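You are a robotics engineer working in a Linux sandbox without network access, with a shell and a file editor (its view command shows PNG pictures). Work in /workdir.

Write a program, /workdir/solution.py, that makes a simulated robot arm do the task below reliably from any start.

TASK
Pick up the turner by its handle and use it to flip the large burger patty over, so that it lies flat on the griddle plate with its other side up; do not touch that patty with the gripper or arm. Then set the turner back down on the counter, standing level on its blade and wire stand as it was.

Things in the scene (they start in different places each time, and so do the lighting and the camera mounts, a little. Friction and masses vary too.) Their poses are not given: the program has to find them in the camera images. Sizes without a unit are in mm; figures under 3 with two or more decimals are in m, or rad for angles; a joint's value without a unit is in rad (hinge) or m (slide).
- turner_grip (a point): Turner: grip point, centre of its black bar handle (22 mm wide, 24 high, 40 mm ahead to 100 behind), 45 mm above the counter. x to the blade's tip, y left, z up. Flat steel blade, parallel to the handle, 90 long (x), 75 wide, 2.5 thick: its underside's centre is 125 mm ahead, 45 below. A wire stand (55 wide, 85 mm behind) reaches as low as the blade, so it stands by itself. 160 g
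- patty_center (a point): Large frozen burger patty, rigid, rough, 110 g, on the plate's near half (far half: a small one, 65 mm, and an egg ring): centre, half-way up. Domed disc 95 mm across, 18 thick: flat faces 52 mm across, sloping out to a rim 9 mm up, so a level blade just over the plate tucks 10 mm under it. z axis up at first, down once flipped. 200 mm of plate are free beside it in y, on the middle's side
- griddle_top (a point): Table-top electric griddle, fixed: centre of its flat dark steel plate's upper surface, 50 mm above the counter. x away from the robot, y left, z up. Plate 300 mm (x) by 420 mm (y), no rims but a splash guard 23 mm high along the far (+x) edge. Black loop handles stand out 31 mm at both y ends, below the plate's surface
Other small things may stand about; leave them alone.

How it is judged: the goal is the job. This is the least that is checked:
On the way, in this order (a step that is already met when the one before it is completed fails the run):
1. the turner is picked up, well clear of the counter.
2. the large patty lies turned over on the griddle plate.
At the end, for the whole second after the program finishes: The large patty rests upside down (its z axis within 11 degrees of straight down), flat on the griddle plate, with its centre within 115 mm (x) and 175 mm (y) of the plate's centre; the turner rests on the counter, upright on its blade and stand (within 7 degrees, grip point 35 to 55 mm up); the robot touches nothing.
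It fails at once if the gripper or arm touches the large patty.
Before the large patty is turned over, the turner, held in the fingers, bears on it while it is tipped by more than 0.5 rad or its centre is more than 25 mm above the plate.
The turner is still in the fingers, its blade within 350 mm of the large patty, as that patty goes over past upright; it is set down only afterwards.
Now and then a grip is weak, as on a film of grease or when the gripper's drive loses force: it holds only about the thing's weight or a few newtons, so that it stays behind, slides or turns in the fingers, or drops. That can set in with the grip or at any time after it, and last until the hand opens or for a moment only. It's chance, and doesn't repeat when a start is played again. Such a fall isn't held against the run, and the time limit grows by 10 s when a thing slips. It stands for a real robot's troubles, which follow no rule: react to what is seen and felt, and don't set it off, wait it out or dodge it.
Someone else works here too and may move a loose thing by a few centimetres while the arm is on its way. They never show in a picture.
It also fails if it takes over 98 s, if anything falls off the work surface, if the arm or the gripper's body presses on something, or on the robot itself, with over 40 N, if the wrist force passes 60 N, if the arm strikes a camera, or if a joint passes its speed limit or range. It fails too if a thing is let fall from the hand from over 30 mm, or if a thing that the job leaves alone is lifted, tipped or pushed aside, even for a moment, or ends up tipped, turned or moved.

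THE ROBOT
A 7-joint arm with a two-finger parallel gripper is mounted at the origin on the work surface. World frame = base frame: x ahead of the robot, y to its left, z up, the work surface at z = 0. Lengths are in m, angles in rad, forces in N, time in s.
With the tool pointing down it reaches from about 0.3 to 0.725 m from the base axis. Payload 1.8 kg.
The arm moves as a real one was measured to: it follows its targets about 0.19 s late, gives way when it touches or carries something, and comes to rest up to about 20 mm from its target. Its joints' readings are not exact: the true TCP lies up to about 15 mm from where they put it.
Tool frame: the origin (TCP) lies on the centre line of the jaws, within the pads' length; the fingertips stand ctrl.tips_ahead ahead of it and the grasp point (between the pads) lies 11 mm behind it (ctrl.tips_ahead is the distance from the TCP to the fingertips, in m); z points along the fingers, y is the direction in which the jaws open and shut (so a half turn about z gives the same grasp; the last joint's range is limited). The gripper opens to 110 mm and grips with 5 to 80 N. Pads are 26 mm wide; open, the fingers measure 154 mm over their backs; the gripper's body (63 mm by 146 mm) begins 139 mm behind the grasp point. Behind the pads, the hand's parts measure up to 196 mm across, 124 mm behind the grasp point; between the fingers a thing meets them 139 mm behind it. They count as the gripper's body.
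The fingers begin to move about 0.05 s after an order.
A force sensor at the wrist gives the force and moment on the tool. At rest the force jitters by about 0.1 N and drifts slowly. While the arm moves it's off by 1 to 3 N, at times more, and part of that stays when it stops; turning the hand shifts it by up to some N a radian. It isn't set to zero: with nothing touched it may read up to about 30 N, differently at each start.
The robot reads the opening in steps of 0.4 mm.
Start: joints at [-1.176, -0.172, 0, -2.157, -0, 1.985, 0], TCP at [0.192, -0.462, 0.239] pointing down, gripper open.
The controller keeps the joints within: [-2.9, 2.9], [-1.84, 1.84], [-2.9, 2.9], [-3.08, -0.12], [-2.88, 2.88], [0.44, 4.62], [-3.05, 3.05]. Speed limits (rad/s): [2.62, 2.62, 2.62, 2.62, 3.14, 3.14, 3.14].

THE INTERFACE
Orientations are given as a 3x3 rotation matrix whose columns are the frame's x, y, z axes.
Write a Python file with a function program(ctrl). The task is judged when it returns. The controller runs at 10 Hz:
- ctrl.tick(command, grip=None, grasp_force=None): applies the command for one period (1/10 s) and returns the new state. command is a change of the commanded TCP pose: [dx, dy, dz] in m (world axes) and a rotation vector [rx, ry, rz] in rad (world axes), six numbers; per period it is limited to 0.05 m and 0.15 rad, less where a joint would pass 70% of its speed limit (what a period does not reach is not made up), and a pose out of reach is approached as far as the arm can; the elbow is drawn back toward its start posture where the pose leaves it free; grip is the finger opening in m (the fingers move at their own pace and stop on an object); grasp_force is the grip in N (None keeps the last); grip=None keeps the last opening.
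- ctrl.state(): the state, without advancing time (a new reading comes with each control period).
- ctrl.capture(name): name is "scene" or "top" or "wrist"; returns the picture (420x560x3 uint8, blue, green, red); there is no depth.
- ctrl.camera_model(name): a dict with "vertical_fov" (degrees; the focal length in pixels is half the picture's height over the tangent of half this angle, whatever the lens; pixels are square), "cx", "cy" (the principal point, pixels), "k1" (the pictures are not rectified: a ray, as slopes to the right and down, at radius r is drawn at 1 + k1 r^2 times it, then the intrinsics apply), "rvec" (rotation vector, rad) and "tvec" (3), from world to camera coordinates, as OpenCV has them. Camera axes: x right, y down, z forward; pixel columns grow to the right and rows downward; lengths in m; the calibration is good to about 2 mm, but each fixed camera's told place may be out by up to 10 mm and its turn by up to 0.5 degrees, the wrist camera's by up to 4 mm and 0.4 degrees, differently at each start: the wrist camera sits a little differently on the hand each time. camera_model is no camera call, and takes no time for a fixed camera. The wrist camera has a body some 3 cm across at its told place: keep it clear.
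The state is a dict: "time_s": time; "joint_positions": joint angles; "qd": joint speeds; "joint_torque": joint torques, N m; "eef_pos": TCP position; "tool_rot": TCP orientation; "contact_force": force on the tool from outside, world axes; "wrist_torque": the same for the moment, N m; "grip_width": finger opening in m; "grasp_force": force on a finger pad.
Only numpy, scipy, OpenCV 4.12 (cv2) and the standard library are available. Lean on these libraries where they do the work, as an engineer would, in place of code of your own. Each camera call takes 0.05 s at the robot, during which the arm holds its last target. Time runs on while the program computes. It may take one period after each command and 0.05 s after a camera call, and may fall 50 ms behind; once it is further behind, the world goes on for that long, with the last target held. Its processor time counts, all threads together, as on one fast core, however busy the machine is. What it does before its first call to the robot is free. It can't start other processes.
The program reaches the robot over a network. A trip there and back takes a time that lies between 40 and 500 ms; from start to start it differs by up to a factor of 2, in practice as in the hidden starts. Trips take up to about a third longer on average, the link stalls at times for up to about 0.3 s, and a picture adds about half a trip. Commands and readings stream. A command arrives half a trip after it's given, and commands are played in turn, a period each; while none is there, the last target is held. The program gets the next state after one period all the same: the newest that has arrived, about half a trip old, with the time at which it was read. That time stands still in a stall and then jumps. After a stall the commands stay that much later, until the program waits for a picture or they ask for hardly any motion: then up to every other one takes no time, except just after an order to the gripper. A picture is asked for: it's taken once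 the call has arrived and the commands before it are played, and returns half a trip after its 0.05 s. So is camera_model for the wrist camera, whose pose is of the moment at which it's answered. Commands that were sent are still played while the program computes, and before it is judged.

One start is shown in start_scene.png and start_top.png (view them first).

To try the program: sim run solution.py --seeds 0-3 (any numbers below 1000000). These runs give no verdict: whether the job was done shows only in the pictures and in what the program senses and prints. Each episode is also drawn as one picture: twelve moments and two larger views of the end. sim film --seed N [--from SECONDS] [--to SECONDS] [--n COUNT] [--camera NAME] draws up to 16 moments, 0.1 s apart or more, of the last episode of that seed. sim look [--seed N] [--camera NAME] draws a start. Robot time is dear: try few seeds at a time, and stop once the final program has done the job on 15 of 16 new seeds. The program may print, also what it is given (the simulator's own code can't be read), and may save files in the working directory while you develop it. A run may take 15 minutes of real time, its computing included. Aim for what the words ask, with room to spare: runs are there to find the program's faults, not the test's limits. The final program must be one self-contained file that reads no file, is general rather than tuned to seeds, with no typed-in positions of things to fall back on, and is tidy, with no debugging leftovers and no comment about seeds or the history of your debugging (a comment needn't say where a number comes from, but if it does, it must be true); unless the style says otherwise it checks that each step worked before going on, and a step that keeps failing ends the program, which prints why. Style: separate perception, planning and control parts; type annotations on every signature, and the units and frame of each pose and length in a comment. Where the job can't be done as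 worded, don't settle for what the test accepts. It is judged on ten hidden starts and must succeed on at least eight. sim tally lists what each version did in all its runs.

View /workdir/start_scene.png

View /workdir/start_top.png

```bash
cd /workdir; ls -la; sim --help; sim run --help; sim film --help; sim look --help; nproc; python3 -c "import cv2,scipy,numpy;print(cv2.__version__,scipy.__version__,numpy.__version__)"; pip list 2>/dev/null
```

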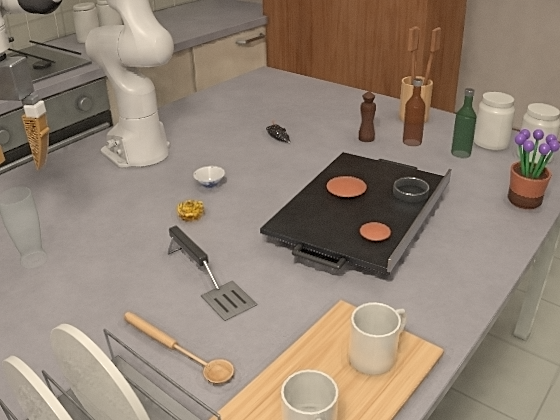

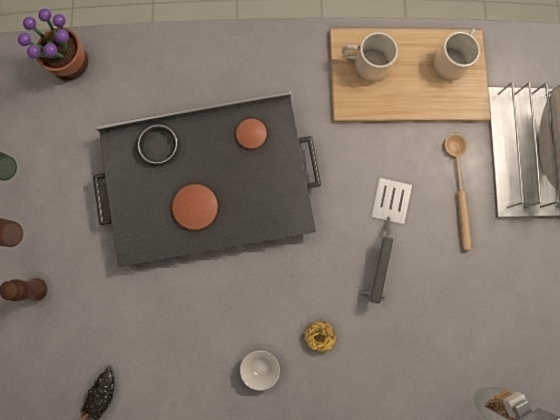

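```text
total 632
drwxr-xr-x  3 agent agent   4096 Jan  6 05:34 .
drwxr-xr-x 23 root  root    4096 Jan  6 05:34 ..
drwxr-xr-x  2 agent agent   4096 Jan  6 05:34 pics
-rw-r--r--  1 agent agent 330784 Jan  1  1970 start_scene.png
-rw-r--r--  1 agent agent 299193 Jan  1  1970 start_top.png
usage: sim [-h] {run,look,film,tally} ...

positional arguments:
  {run,look,film,tally}

options:
  -h, --help            show this help message and exit
usage: sim run [-h] [--seeds SEEDS] [--film] program

positional arguments:
  program

options:
  -h, --help     show this help message and exit
  --seeds SEEDS
  --film
usage: sim film [-h] [--seed SEED] [--from START] [--to STOP] [--n N]
                [--camera CAMERA]

options:
  -h, --help       show this help message and exit
  --seed SEED
  --from START
  --to STOP
  --n N
  --camera CAMERA
usage: sim look [-h] [--seed SEED] [--camera CAMERA]

options:
  -h, --help       show this help message and exit
  --seed SEED
  --camera CAMERA
4
4.12.0 1.16.1 2.3.5
```

```bash
cd /workdir; for s in 0 1 2 3 4 5 6 7; do for c in top scene; do sim look --seed $s --camera $c; done; done; sim look --seed 0 --camera wrist; ls pics; sim tally
```

```text
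picture: /workdir/pics/look_1.png
picture: /workdir/pics/look_2.png
picture: /workdir/pics/look_3.png
picture: /workdir/pics/look_4.png
picture: /workdir/pics/look_5.png
picture: /workdir/pics/look_6.png
picture: /workdir/pics/look_7.png
picture: /workdir/pics/look_8.png
picture: /workdir/pics/look_9.png
picture: /workdir/pics/look_10.png
picture: /workdir/pics/look_11.png
picture: /workdir/pics/look_12.png
picture: /workdir/pics/look_13.png
picture: /workdir/pics/look_14.png
picture: /workdir/pics/look_15.png
picture: /workdir/pics/look_16.png
picture: /workdir/pics/look_17.png
look_1.png
look_10.png
look_11.png
look_12.png
look_13.png
look_14.png
look_15.png
look_16.png
look_17.png
look_2.png
look_3.png
look_4.png
look_5.png
look_6.png
look_7.png
look_8.png
look_9.png
no runs yet
```

```bash
cd /workdir; mkdir -p dev; python3 -c "
import cv2,numpy as np
I=[cv2.imread(f'pics/look_{i}.png') for i in range(1,18)]
print(I[0].shape)
for n,k in (('top',0),('scene',1)):
    L=I[k:16:2]+[I[16]]
    cv2.imwrite(f'dev/{n}.png',np.vstack([np.hstack(L[i:i+3]) for i in (0,3,6)]))
"
```

View /workdir/dev/top.png

View /workdir/dev/scene.png

```text
(420, 560, 3)
```

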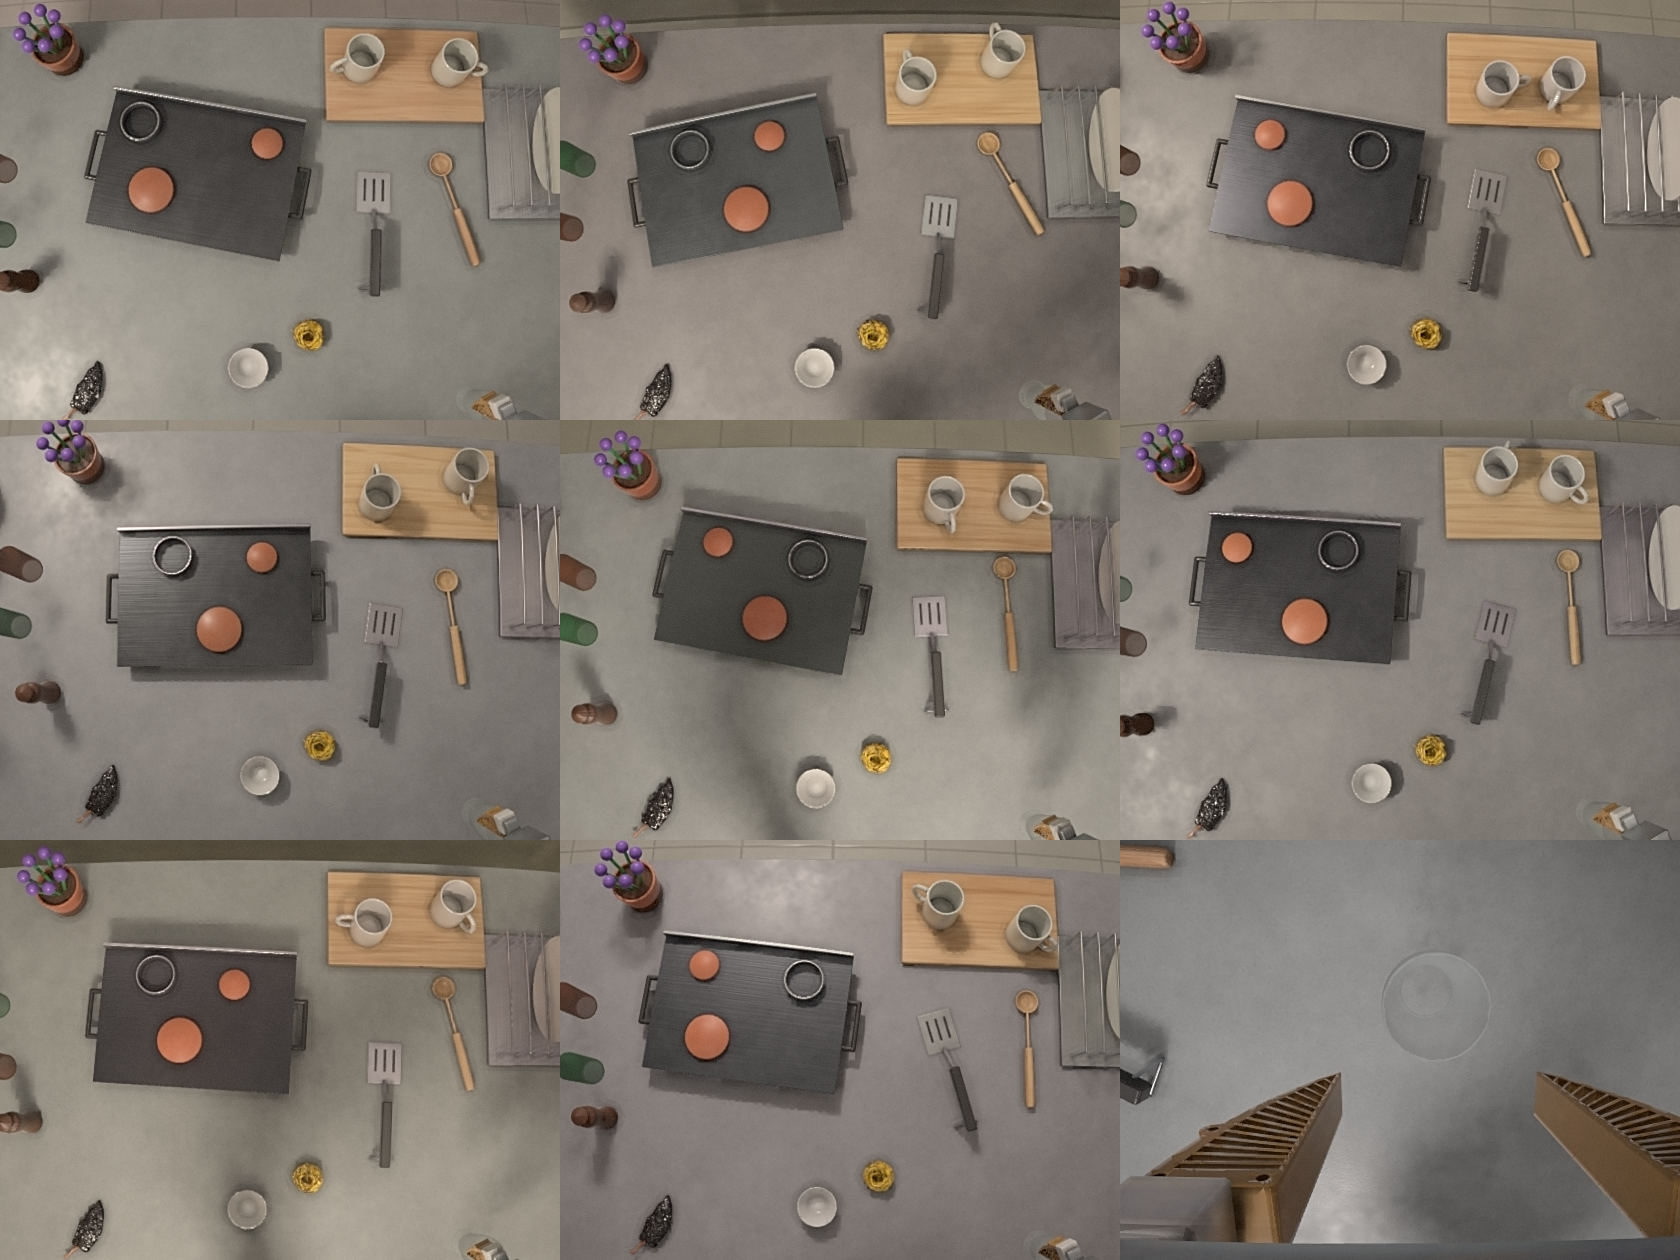

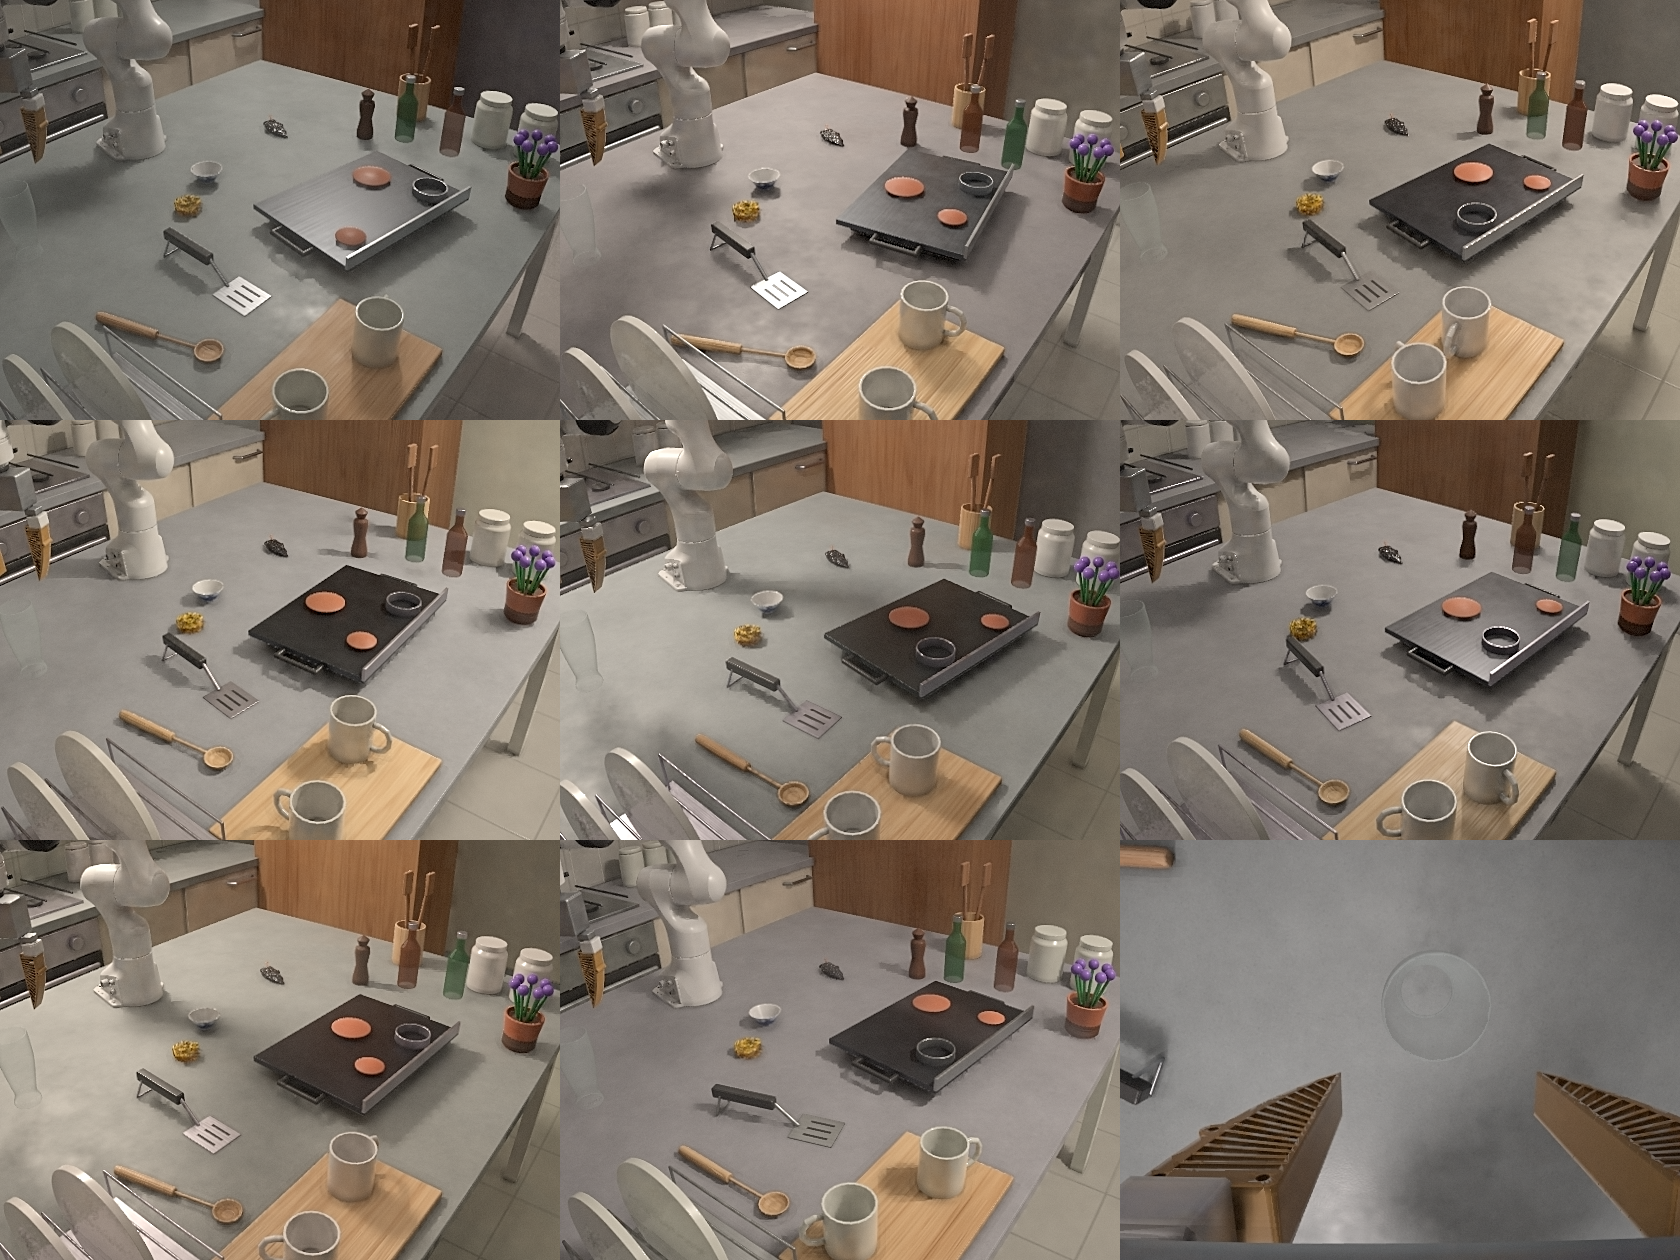

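```bash
cd /workdir; cat > dev/probe.py <<'E'
import numpy as np, pickle, time
from scipy.spatial.transform import Rotation as Rot
def program(ctrl):
    D={'shots':[],'log':[]}
    def shot(n):
        t=ctrl.state()['time_s']
        D['shots'].append((n,ctrl.capture(n),ctrl.camera_model(n),ctrl.state()))
        print(n,t,ctrl.state()['time_s'],D['shots'][-1][2])
    s=ctrl.state(); print(s, ctrl.tips_ahead)
    for n in('top','scene','wrist'): shot(n)
    p=np.array(s['eef_pos']);R=np.array(s['tool_rot'])
    def go(p1,R1,n,w):
        nonlocal p,R
        d=np.array(p1)-p; r=Rot.from_matrix(R1@R.T).as_rotvec()
        u=np.linspace(0,1,n+1);u=u*u*(3-2*u)
        for k in list(np.diff(u))+[0]*w:
            s=ctrl.tick(np.r_[d*k,r*k]); p=p+d*k;R=Rot.from_rotvec(r*k).as_matrix()@R
            D['log'].append((p.copy(),R.copy(),s))
        print(np.round(s['eef_pos']-p,4),np.round(Rot.from_matrix(s['tool_rot']@R.T).as_rotvec(),4),np.round(s['contact_force'],2),np.round(s['joint_positions'],2))
    Rd=np.diag([1.,-1,-1])
    go([0.42,-0.25,0.25],Rd,20,10); shot('wrist');shot('top');shot('scene')
    go([0.42,-0.25,0.13],Rd,10,10); shot('wrist')
    go([0.45,0.1,0.25],Rd,20,10); shot('wrist');shot('top');shot('scene')
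    pickle.dump(D,open(f'/workdir/dev/probe_{int(time.time()*10)}.pkl','wb'))
E
time sim run dev/probe.py --seeds 0-1; ls dev
```

```text
seed 0: ran (16.12 s)
  peaks (forces smoothed over 0.04 s; joint_speed as a share of its limit): {'wrist_N': 0.99, 'joint_speed': 0.16}
  printed:
    {'time_s': 0.0, 'joint_positions': array([-1.17600590e+00, -1.70815951e-01,  1.13782558e-05, -2.16384843e+00,
           -1.84803637e-07,  1.98485453e+00,  1.13189105e-05]), 'qd': array([-1.48862203e-03, -6.20617859e-04, -1.17207734e-03,  3.36912177e-05,
            8.20305417e-04,  2.28967802e-03, -1.05381413e-06]), 'joint_torque': array([-1.17388167e-02, -2.79390544e+01, -1.44055419e-01,  2.61011411e+01,
            7.47375278e-01,  2.88549184e+00,  2.45075516e-02]), 'eef_pos': array([ 0.19111286, -0.4586579 ,  0.23530742]), 'tool_rot': array([[ 3.84601840e-01, -9.23077201e-01, -3.14735031e-03],
           [-9.23046341e-01, -3.84614718e-01,  7.54794854e-03],
           [-8.17785646e-03,  2.19528731e-06, -9.99966561e-01]]), 'contact_force': array([  4.73011802,   8.88437875, -14.86813509]), 'wrist_torque': array([ 0.26207303, -0.02056193,  0.06896182]), 'grasp_force': 0.0, 'grip_width': 0.110528} 0.008
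    top 0.0 0.3667 {'vertical_fov': 40.680958077101074, 'cx': 279.52818896928846, 'cy': 215.89839439003842, 'k1': -0.1765587956603661, 'rvec': array([ 2.15431064, -2.17615732,  0.12283635]), 'tvec': array([-0.06924322,  0.61224757,  1.16232289])}
    scene 0.3667 0.8917 {'vertical_fov': 41.31452308083422, 'cx': 285.59402355499714, 'cy': 204.0091911107009, 'k1': -0.19778553667130525, 'rvec': array([ 2.03481284,  0.71087295, -0.39108861]), 'tvec': array([-0.42597798, -0.14551669,  1.61745908])}
    wrist 0.8917 1.7833 {'vertical_fov': 54.82435522961194, 'cx': 282.6187657357274, 'cy': 212.4055609407073, 'k1': -0.057335477688743273, 'rvec': array([-0.60536816,  3.02221476,  0.32356668]), 'tvec': array([0.01865366, 0.45767495, 0.5582146 ])}
    [-0.0038 -0.0029 -0.004 ] [-0.0133 -0.0047 -0.0138] [  3.51   8.51 -15.06] [-0.72 -0.23  0.17 -2.2   0.03  1.98 -0.56]
    wrist 4.7917 5.7583 {'vertical_fov': 54.82435522961194, 'cx': 282.6187657357274, 'cy': 212.4055609407073, 'k1': -0.057335477688743273, 'rvec': array([-2.10288981,  2.12708768,  0.20127407]), 'tvec': array([-0.22967651,  0.3860074 ,  0.54456408])}
    top 5.7583 6.2583 {'vertical_fov': 40.680958077101074, 'cx': 279.52818896928846, 'cy': 215.89839439003842, 'k1': -0.1765587956603661, 'rvec': array([ 2.15431064, -2.17615732,  0.12283635]), 'tvec': array([-0.06924322,  0.61224757,  1.16232289])}
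    scene 6.2583 6.8167 {'vertical_fov': 41.31452308083422, 'cx': 285.59402355499714, 'cy': 204.0091911107009, 'k1': -0.19778553667130525, 'rvec': array([ 2.03481284,  0.71087295, -0.39108861]), 'tvec': array([-0.42597798, -0.14551669,  1.61745908])}
    [-0.0027  0.0029 -0.0005] [ 0.0209  0.0051 -0.007 ] [  3.68   8.85 -15.03] [-0.64 -0.09  0.09 -2.36  0.03  2.25 -0.56]
    wrist 8.8167 9.6833 {'vertical_fov': 54.82435522961194, 'cx': 282.6187657357274, 'cy': 212.4055609407073, 'k1': -0.057335477688743273, 'rvec': array([-2.11627785,  2.1231884 ,  0.24586189]), 'tvec': array([-0.22302589,  0.40319584,  0.44191843])}
    [-0.0027 -0.0043 -0.0042] [ 0.0049 -0.012   0.009 ] [  4.02   8.57 -15.06] [-0.11 -0.33  0.29 -2.29  0.11  1.98  0.11]
    wrist 12.7 13.5833 {'vertical_fov': 54.82435522961194, 'cx': 282.6187657357274, 'cy': 212.4055609407073, 'k1': -0.057335477688743273, 'rvec': array([-2.13314131,  2.11153782,  0.21594296]), 'tvec': array([0.11438101, 0.41344154, 0.55017698])}
    top 13.5833 14.1667 {'vertical_fov': 40.680958077101074, 'cx': 279.52818896928846, 'cy': 215.89839439003842, 'k1': -0.1765587956603661, 'rvec': array([ 2.15431064, -2.17615732,  0.12283635]), 'tvec': array([-0.06924322,  0.61224757,  1.16232289])}
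    scene 14.1667 14.675 {'vertical_fov': 41.31452308083422, 'cx': 285.59402355499714, 'cy': 204.0091911107009, 'k1': -0.19778553667130525, 'rvec': array([ 2.03481284,  0.71087295, -0.39108861]), 'tvec': array([-0.42597798, -0.14551669,  1.61745908])}
seed 1: ran (15.05 s)
  peaks (forces smoothed over 0.04 s; joint_speed as a share of its limit): {'wrist_N': 1.02, 'joint_speed': 0.16}
  printed:
    {'time_s': 0.0, 'joint_positions': array([-1.17599871e+00, -1.70809359e-01,  1.34765604e-06, -2.16385559e+00,
            1.84699315e-06,  1.98487356e+00, -2.89761845e-06]), 'qd': array([-1.26966459e-03, -6.45443434e-05,  1.68464780e-03,  1.32903273e-03,
            1.00825996e-03,  1.15311793e-03,  4.27923732e-04]), 'joint_torque': array([-1.01840540e-02, -2.79274855e+01, -1.38493822e-01,  2.61149126e+01,
            7.57680717e-01,  2.88993511e+00,  2.43264135e-02]), 'eef_pos': array([ 0.19111338, -0.45866074,  0.23530241]), 'tool_rot': array([[ 3.84611753e-01, -9.23073089e-01, -3.14201084e-03],
           [-9.23042257e-01, -3.84624587e-01,  7.54446043e-03],
           [-8.17258301e-03, -1.47937675e-06, -9.99966604e-01]]), 'contact_force': array([ 1.26586758, -8.61726015, -3.83793001]), 'wrist_torque': array([ 0.01745913, -0.00828813,  0.00545365]), 'grasp_force': 0.0, 'grip_width': 0.110528} 0.008
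    top 0.0 0.3167 {'vertical_fov': 40.680958077101074, 'cx': 279.52818896928846, 'cy': 215.89839439003842, 'k1': -0.1765587956603661, 'rvec': array([ 2.13498024, -2.1786962 ,  0.12544501]), 'tvec': array([-0.04370461,  0.60366716,  1.17719376])}
    scene 0.3167 0.8083 {'vertical_fov': 41.31452308083422, 'cx': 285.59402355499714, 'cy': 204.0091911107009, 'k1': -0.19778553667130525, 'rvec': array([ 2.00533687,  0.69556597, -0.38662001]), 'tvec': array([-0.43528474, -0.14172222,  1.61113775])}
    wrist 0.8083 1.5583 {'vertical_fov': 54.82435522961194, 'cx': 282.6187657357274, 'cy': 212.4055609407073, 'k1': -0.057335477688743273, 'rvec': array([-0.60536811,  3.02221472,  0.32356703]), 'tvec': array([0.01865134, 0.45767478, 0.55821385])}
    [-0.0036 -0.0027 -0.0038] [-0.0125 -0.0056 -0.0132] [ 1.64 -7.9  -4.06] [-0.72 -0.23  0.17 -2.2   0.03  1.98 -0.56]
    wrist 4.575 5.325 {'vertical_fov': 54.82435522961194, 'cx': 282.6187657357274, 'cy': 212.4055609407073, 'k1': -0.057335477688743273, 'rvec': array([-2.10301355,  2.12697121,  0.20107386]), 'tvec': array([-0.22978775,  0.38603223,  0.5445083 ])}
    top 5.325 5.8083 {'vertical_fov': 40.680958077101074, 'cx': 279.52818896928846, 'cy': 215.89839439003842, 'k1': -0.1765587956603661, 'rvec': array([ 2.13498024, -2.1786962 ,  0.12544501]), 'tvec': array([-0.04370461,  0.60366716,  1.17719376])}
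    scene 5.8083 6.2167 {'vertical_fov': 41.31452308083422, 'cx': 285.59402355499714, 'cy': 204.0091911107009, 'k1': -0.19778553667130525, 'rvec': array([ 2.00533687,  0.69556597, -0.38662001]), 'tvec': array([-0.43528474, -0.14172222,  1.61113775])}
    [-0.0027  0.0029 -0.0011] [ 0.0212  0.0055 -0.0068] [ 1.69 -8.12 -3.33] [-0.64 -0.09  0.09 -2.36  0.03  2.26 -0.56]
    wrist 8.225 9.0167 {'vertical_fov': 54.82435522961194, 'cx': 282.6187657357274, 'cy': 212.4055609407073, 'k1': -0.057335477688743273, 'rvec': array([-2.11639126,  2.12294371,  0.24659199]), 'tvec': array([-0.22305341,  0.40323003,  0.44158184])}
    [-0.0028 -0.0037 -0.0042] [ 0.0066 -0.0117  0.0088] [ 1.95 -8.53 -3.89] [-0.11 -0.33  0.29 -2.29  0.11  1.98  0.12]
    wrist 12.0083 12.7583 {'vertical_fov': 54.82435522961194, 'cx': 282.6187657357274, 'cy': 212.4055609407073, 'k1': -0.057335477688743273, 'rvec': array([-2.13315222,  2.11156139,  0.21590731]), 'tvec': array([0.11437936, 0.41345909, 0.55017748])}
    top 12.7583 13.2 {'vertical_fov': 40.680958077101074, 'cx': 279.52818896928846, 'cy': 215.89839439003842, 'k1': -0.1765587956603661, 'rvec': array([ 2.13498024, -2.1786962 ,  0.12544501]), 'tvec': array([-0.04370461,  0.60366716,  1.17719376])}
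    scene 13.2 13.625 {'vertical_fov': 41.31452308083422, 'cx': 285.59402355499714, 'cy': 204.0091911107009, 'k1': -0.19778553667130525, 'rvec': array([ 2.00533687,  0.69556597, -0.38662001]), 'tvec': array([-0.43528474, -0.14172222,  1.61113775])}
seed 0 drawn, picture: /workdir/pics/film_2_0.png
seed 1 drawn, picture: /workdir/pics/film_2_1.png
2 run
probe.py
probe_17992137558.pkl
probe_17992137564.pkl
scene.png
top.png

real	0m13.373s
user	0m0.020s
sys	0m0.005s
```

```bash
cd /workdir; cat > dev/v.py <<'E'
import pickle,glob,cv2,numpy as np
np.set_printoptions(precision=4,suppress=True,linewidth=150)
for f in sorted(glob.glob('dev/probe_*.pkl')):
    D=pickle.load(open(f,'rb'))
    for n,im,m,s in D['shots']:
        R=cv2.Rodrigues(m['rvec'])[0];c=-R.T@m['tvec']
        if n=='wrist': print(s['tool_rot'].T@(c-s['eef_pos']), (s['tool_rot'].T@R.T).ravel())
        else: print(n,c)
L=[x[1] for x in D['shots']][1:]
cv2.imwrite('dev/a.png',np.vstack([np.hstack(L[i:i+3]) for i in (0,3,6)]))
for p,R,s in D['log'][:50]: print(round(s['time_s'],2),p,s['eef_pos']-p,s['contact_force'],s['wrist_torque'])
E
python3 dev/v.py
```

View /workdir/dev/a.png

```text
top [ 0.4564 -0.06    1.2411]
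scene [ 1.2376 -0.8905  0.6933]
[ 0.0669 -0.0193 -0.2138] [ 0.0006 -0.979  -0.2038  1.      0.0005  0.0007 -0.0006 -0.2038  0.979 ]
[ 0.0669 -0.0193 -0.2138] [ 0.0006 -0.979  -0.2038  1.      0.0005  0.0007 -0.0006 -0.2038  0.979 ]
top [ 0.4564 -0.06    1.2411]
scene [ 1.2376 -0.8905  0.6933]
[ 0.0669 -0.0193 -0.2138] [ 0.0006 -0.979  -0.2038  1.      0.0005  0.0007 -0.0006 -0.2038  0.979 ]
[ 0.0669 -0.0193 -0.2138] [ 0.0006 -0.979  -0.2038  1.      0.0005  0.0007 -0.0006 -0.2038  0.979 ]
top [ 0.4564 -0.06    1.2411]
scene [ 1.2376 -0.8905  0.6933]
top [ 0.4789 -0.0721  1.2232]
scene [ 1.2331 -0.8702  0.7355]
[ 0.0669 -0.0193 -0.2138] [ 0.0006 -0.979  -0.2038  1.      0.0005  0.0007 -0.0006 -0.2038  0.979 ]
[ 0.0669 -0.0193 -0.2138] [ 0.0006 -0.979  -0.2038  1.      0.0005  0.0007 -0.0006 -0.2038  0.979 ]
top [ 0.4789 -0.0721  1.2232]
scene [ 1.2331 -0.8702  0.7355]
[ 0.0669 -0.0193 -0.2138] [ 0.0006 -0.979  -0.2038  1.      0.0005  0.0007 -0.0006 -0.2038  0.979 ]
[ 0.0669 -0.0193 -0.2138] [ 0.0007 -0.979  -0.2038  1.      0.0005  0.0007 -0.0006 -0.2038  0.979 ]
top [ 0.4789 -0.0721  1.2232]
scene [ 1.2331 -0.8702  0.7355]
1.92 [ 0.1928 -0.4571  0.2354] [-0.0017 -0.0015 -0.0001] [  4.8406   8.8144 -14.8704] [ 0.2603 -0.0216  0.0688]
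1.98 [ 0.1975 -0.4528  0.2357] [-0.0064 -0.0058 -0.0004] [  4.8609   8.7713 -14.9882] [ 0.2684 -0.0259  0.0662]
2.12 [ 0.205  -0.446   0.2362] [-0.0139 -0.0127 -0.0009] [  4.7543   8.8715 -15.039 ] [ 0.2592 -0.0196  0.0657]
2.18 [ 0.2149 -0.437   0.2368] [-0.0238 -0.0217 -0.0015] [  4.752    9.0426 -14.8661] [ 0.27   -0.0353  0.0751]
2.28 [ 0.2269 -0.4261  0.2376] [-0.0358 -0.0326 -0.0023] [  4.7226   8.7997 -14.9904] [ 0.2612 -0.018   0.0784]
2.41 [ 0.2406 -0.4136  0.2385] [-0.0482 -0.0445 -0.0033] [  4.2577   8.7465 -15.3415] [0.2314 0.0558 0.0723]
2.52 [ 0.2556 -0.3999  0.2394] [-0.0582 -0.0554 -0.0049] [  3.724    8.5747 -14.8542] [0.2345 0.0249 0.078 ]
2.63 [ 0.2717 -0.3852  0.2405] [-0.0676 -0.0662 -0.0068] [  4.3428   8.5781 -15.1065] [0.2197 0.0111 0.0616]
2.68 [ 0.2884 -0.3699  0.2416] [-0.0809 -0.0793 -0.0082] [  3.8114   8.4686 -15.6043] [0.1895 0.0305 0.0587]
2.81 [ 0.3056 -0.3543  0.2427] [-0.0867 -0.0867 -0.0098] [  3.9527   8.2556 -15.5605] [0.1637 0.0524 0.0647]
2.92 [ 0.3227 -0.3387  0.2438] [-0.0891 -0.0909 -0.0102] [  4.9507   8.3306 -15.5046] [0.1952 0.0226 0.0521]
3.01 [ 0.3394 -0.3234  0.2448] [-0.0936 -0.096  -0.0104] [  2.8078   7.4878 -14.9707] [0.1913 0.0038 0.0582]
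3.12 [ 0.3555 -0.3088  0.2459] [-0.0904 -0.0943 -0.0098] [  4.203    8.7483 -15.5576] [ 0.2105 -0.0284  0.0252]
3.18 [ 0.3706 -0.2951  0.2468] [-0.0954 -0.0992 -0.0099] [  4.0322   8.2383 -15.4594] [ 0.2382 -0.046   0.0412]
3.33 [ 0.3842 -0.2826  0.2477] [-0.0845 -0.0894 -0.0089] [  5.1232   7.8941 -15.4042] [ 0.2366 -0.0479  0.0309]
3.38 [ 0.3962 -0.2717  0.2485] [-0.0865 -0.0909 -0.009 ] [  4.0628   8.8933 -15.4937] [ 0.2478 -0.0583  0.0206]
3.51 [ 0.4061 -0.2627  0.2491] [-0.0752 -0.08   -0.0083] [  4.8553   9.3672 -15.769 ] [ 0.2495 -0.063   0.0255]
3.61 [ 0.4136 -0.2558  0.2496] [-0.0668 -0.0709 -0.0083] [  4.0552   9.2644 -16.5796] [ 0.2287 -0.0665  0.0198]
3.71 [ 0.4183 -0.2515  0.2499] [-0.0574 -0.0595 -0.0088] [  4.2939   8.1485 -14.9815] [ 0.2434 -0.1089  0.0088]
3.77 [ 0.42 -0.25  0.25] [-0.0516 -0.0521 -0.009 ] [  4.3304   8.406  -14.7233] [ 0.2438 -0.0849 -0.0059]
3.86 [ 0.42 -0.25  0.25] [-0.0409 -0.0394 -0.0086] [  4.3427   9.0545 -15.3264] [ 0.2671 -0.0892 -0.0089]
3.98 [ 0.42 -0.25  0.25] [-0.0287 -0.0257 -0.0067] [  4.011    8.9958 -15.278 ] [ 0.2798 -0.0995  0.0005]
4.12 [ 0.42 -0.25  0.25] [-0.0166 -0.0133 -0.0042] [  4.6726   8.4935 -14.8241] [ 0.2853 -0.1048 -0.0178]
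4.17 [ 0.42 -0.25  0.25] [-0.0132 -0.01   -0.0036] [  3.882    8.6534 -15.0094] [ 0.309  -0.0884 -0.0094]
4.26 [ 0.42 -0.25  0.25] [-0.0084 -0.0057 -0.0031] [  4.6749   8.4957 -14.7041] [ 0.2721 -0.1122 -0.0065]
4.42 [ 0.42 -0.25  0.25] [-0.0044 -0.0027 -0.0035] [  3.657    8.9521 -15.347 ] [ 0.2435 -0.074  -0.0119]
4.47 [ 0.42 -0.25  0.25] [-0.0041 -0.0026 -0.0037] [  4.0613   9.0391 -15.2485] [ 0.2367 -0.0701 -0.0222]
4.62 [ 0.42 -0.25  0.25] [-0.0039 -0.0028 -0.0041] [  3.626    8.4743 -14.9824] [ 0.2095 -0.048  -0.0166]
4.72 [ 0.42 -0.25  0.25] [-0.0039 -0.0029 -0.004 ] [  3.7108   8.6592 -14.9944] [ 0.2183 -0.0386 -0.01  ]
4.79 [ 0.42 -0.25  0.25] [-0.0038 -0.0029 -0.004 ] [  3.506    8.507  -15.0602] [ 0.198  -0.0325 -0.0151]
6.91 [ 0.42   -0.25    0.2466] [-0.0028 -0.0013 -0.0004] [  3.5247   8.6278 -15.0967] [ 0.191  -0.0447 -0.0193]
7.02 [ 0.42   -0.25    0.2375] [-0.0028 -0.0013  0.0087] [  3.5573   8.5897 -15.0441] [ 0.1905 -0.0295 -0.0125]
7.12 [ 0.42   -0.25    0.2241] [-0.0028 -0.0013  0.0222] [  3.5694   8.4138 -15.0627] [ 0.1926 -0.0435 -0.0105]
7.22 [ 0.42   -0.25    0.2078] [-0.0028 -0.0013  0.0385] [  3.5008   8.5611 -14.997 ] [ 0.1977 -0.0311 -0.0067]
7.27 [ 0.42 -0.25  0.19] [-0.0028 -0.0013  0.0561] [  3.4379   8.7013 -14.9266] [ 0.1924 -0.0371 -0.015 ]
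7.4 [ 0.42   -0.25    0.1722] [-0.0029 -0.0008  0.0722] [  3.7266   8.6197 -14.0597] [ 0.174  -0.0389 -0.0212]
7.53 [ 0.42   -0.25    0.1559] [-0.0036  0.0002  0.0815] [  4.1391   9.1465 -13.8726] [ 0.1829 -0.0625 -0.0226]
7.62 [ 0.42   -0.25    0.1425] [-0.0031  0.0002  0.0844] [  4.0274   8.7775 -14.3108] [ 0.1603 -0.1044 -0.035 ]
7.71 [ 0.42   -0.25    0.1334] [-0.0027  0.0003  0.0789] [  3.7732   9.3151 -14.9039] [ 0.1337 -0.1178 -0.0283]
7.79 [ 0.42 -0.25  0.13] [-0.0026  0.0007  0.0672] [  3.9884   9.1583 -14.5859] [ 0.1399 -0.0849 -0.0275]
7.89 [ 0.42 -0.25  0.13] [-0.0027  0.0013  0.0492] [  4.3858   9.2869 -14.8062] [ 0.1504 -0.0889 -0.0267]
7.97 [ 0.42 -0.25  0.13] [-0.0029  0.0018  0.0368] [  3.754    8.721  -15.3304] [ 0.1312 -0.0853 -0.0155]
8.1 [ 0.42 -0.25  0.13] [-0.0031  0.0025  0.0188] [  4.0666   8.9754 -15.0927] [ 0.1155 -0.0906 -0.0201]
8.22 [ 0.42 -0.25  0.13] [-0.0033  0.003   0.0065] [  3.3742   8.9647 -15.0199] [ 0.1301 -0.0746 -0.0222]
8.31 [ 0.42 -0.25  0.13] [-0.0035  0.0032  0.0015] [  3.4936   8.6217 -15.3681] [ 0.1198 -0.0702 -0.0252]
8.42 [ 0.42 -0.25  0.13] [-0.0034  0.0032 -0.0007] [  3.6088   8.7069 -15.1911] [ 0.109  -0.0744 -0.0247]
8.52 [ 0.42 -0.25  0.13] [-0.003   0.003  -0.0006] [  3.7245   8.7665 -14.9204] [ 0.1121 -0.0901 -0.0243]
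8.61 [ 0.42 -0.25  0.13] [-0.0028  0.003  -0.0006] [  3.8134   8.6298 -14.8061] [ 0.1141 -0.0876 -0.0256]
8.72 [ 0.42 -0.25  0.13] [-0.0028  0.0029 -0.0005] [  3.8274   8.704  -14.7925] [ 0.1261 -0.0818 -0.0279]
8.82 [ 0.42 -0.25  0.13] [-0.0027  0.0029 -0.0005] [  3.6794   8.8488 -15.0344] [ 0.1094 -0.0938 -0.0249]
```

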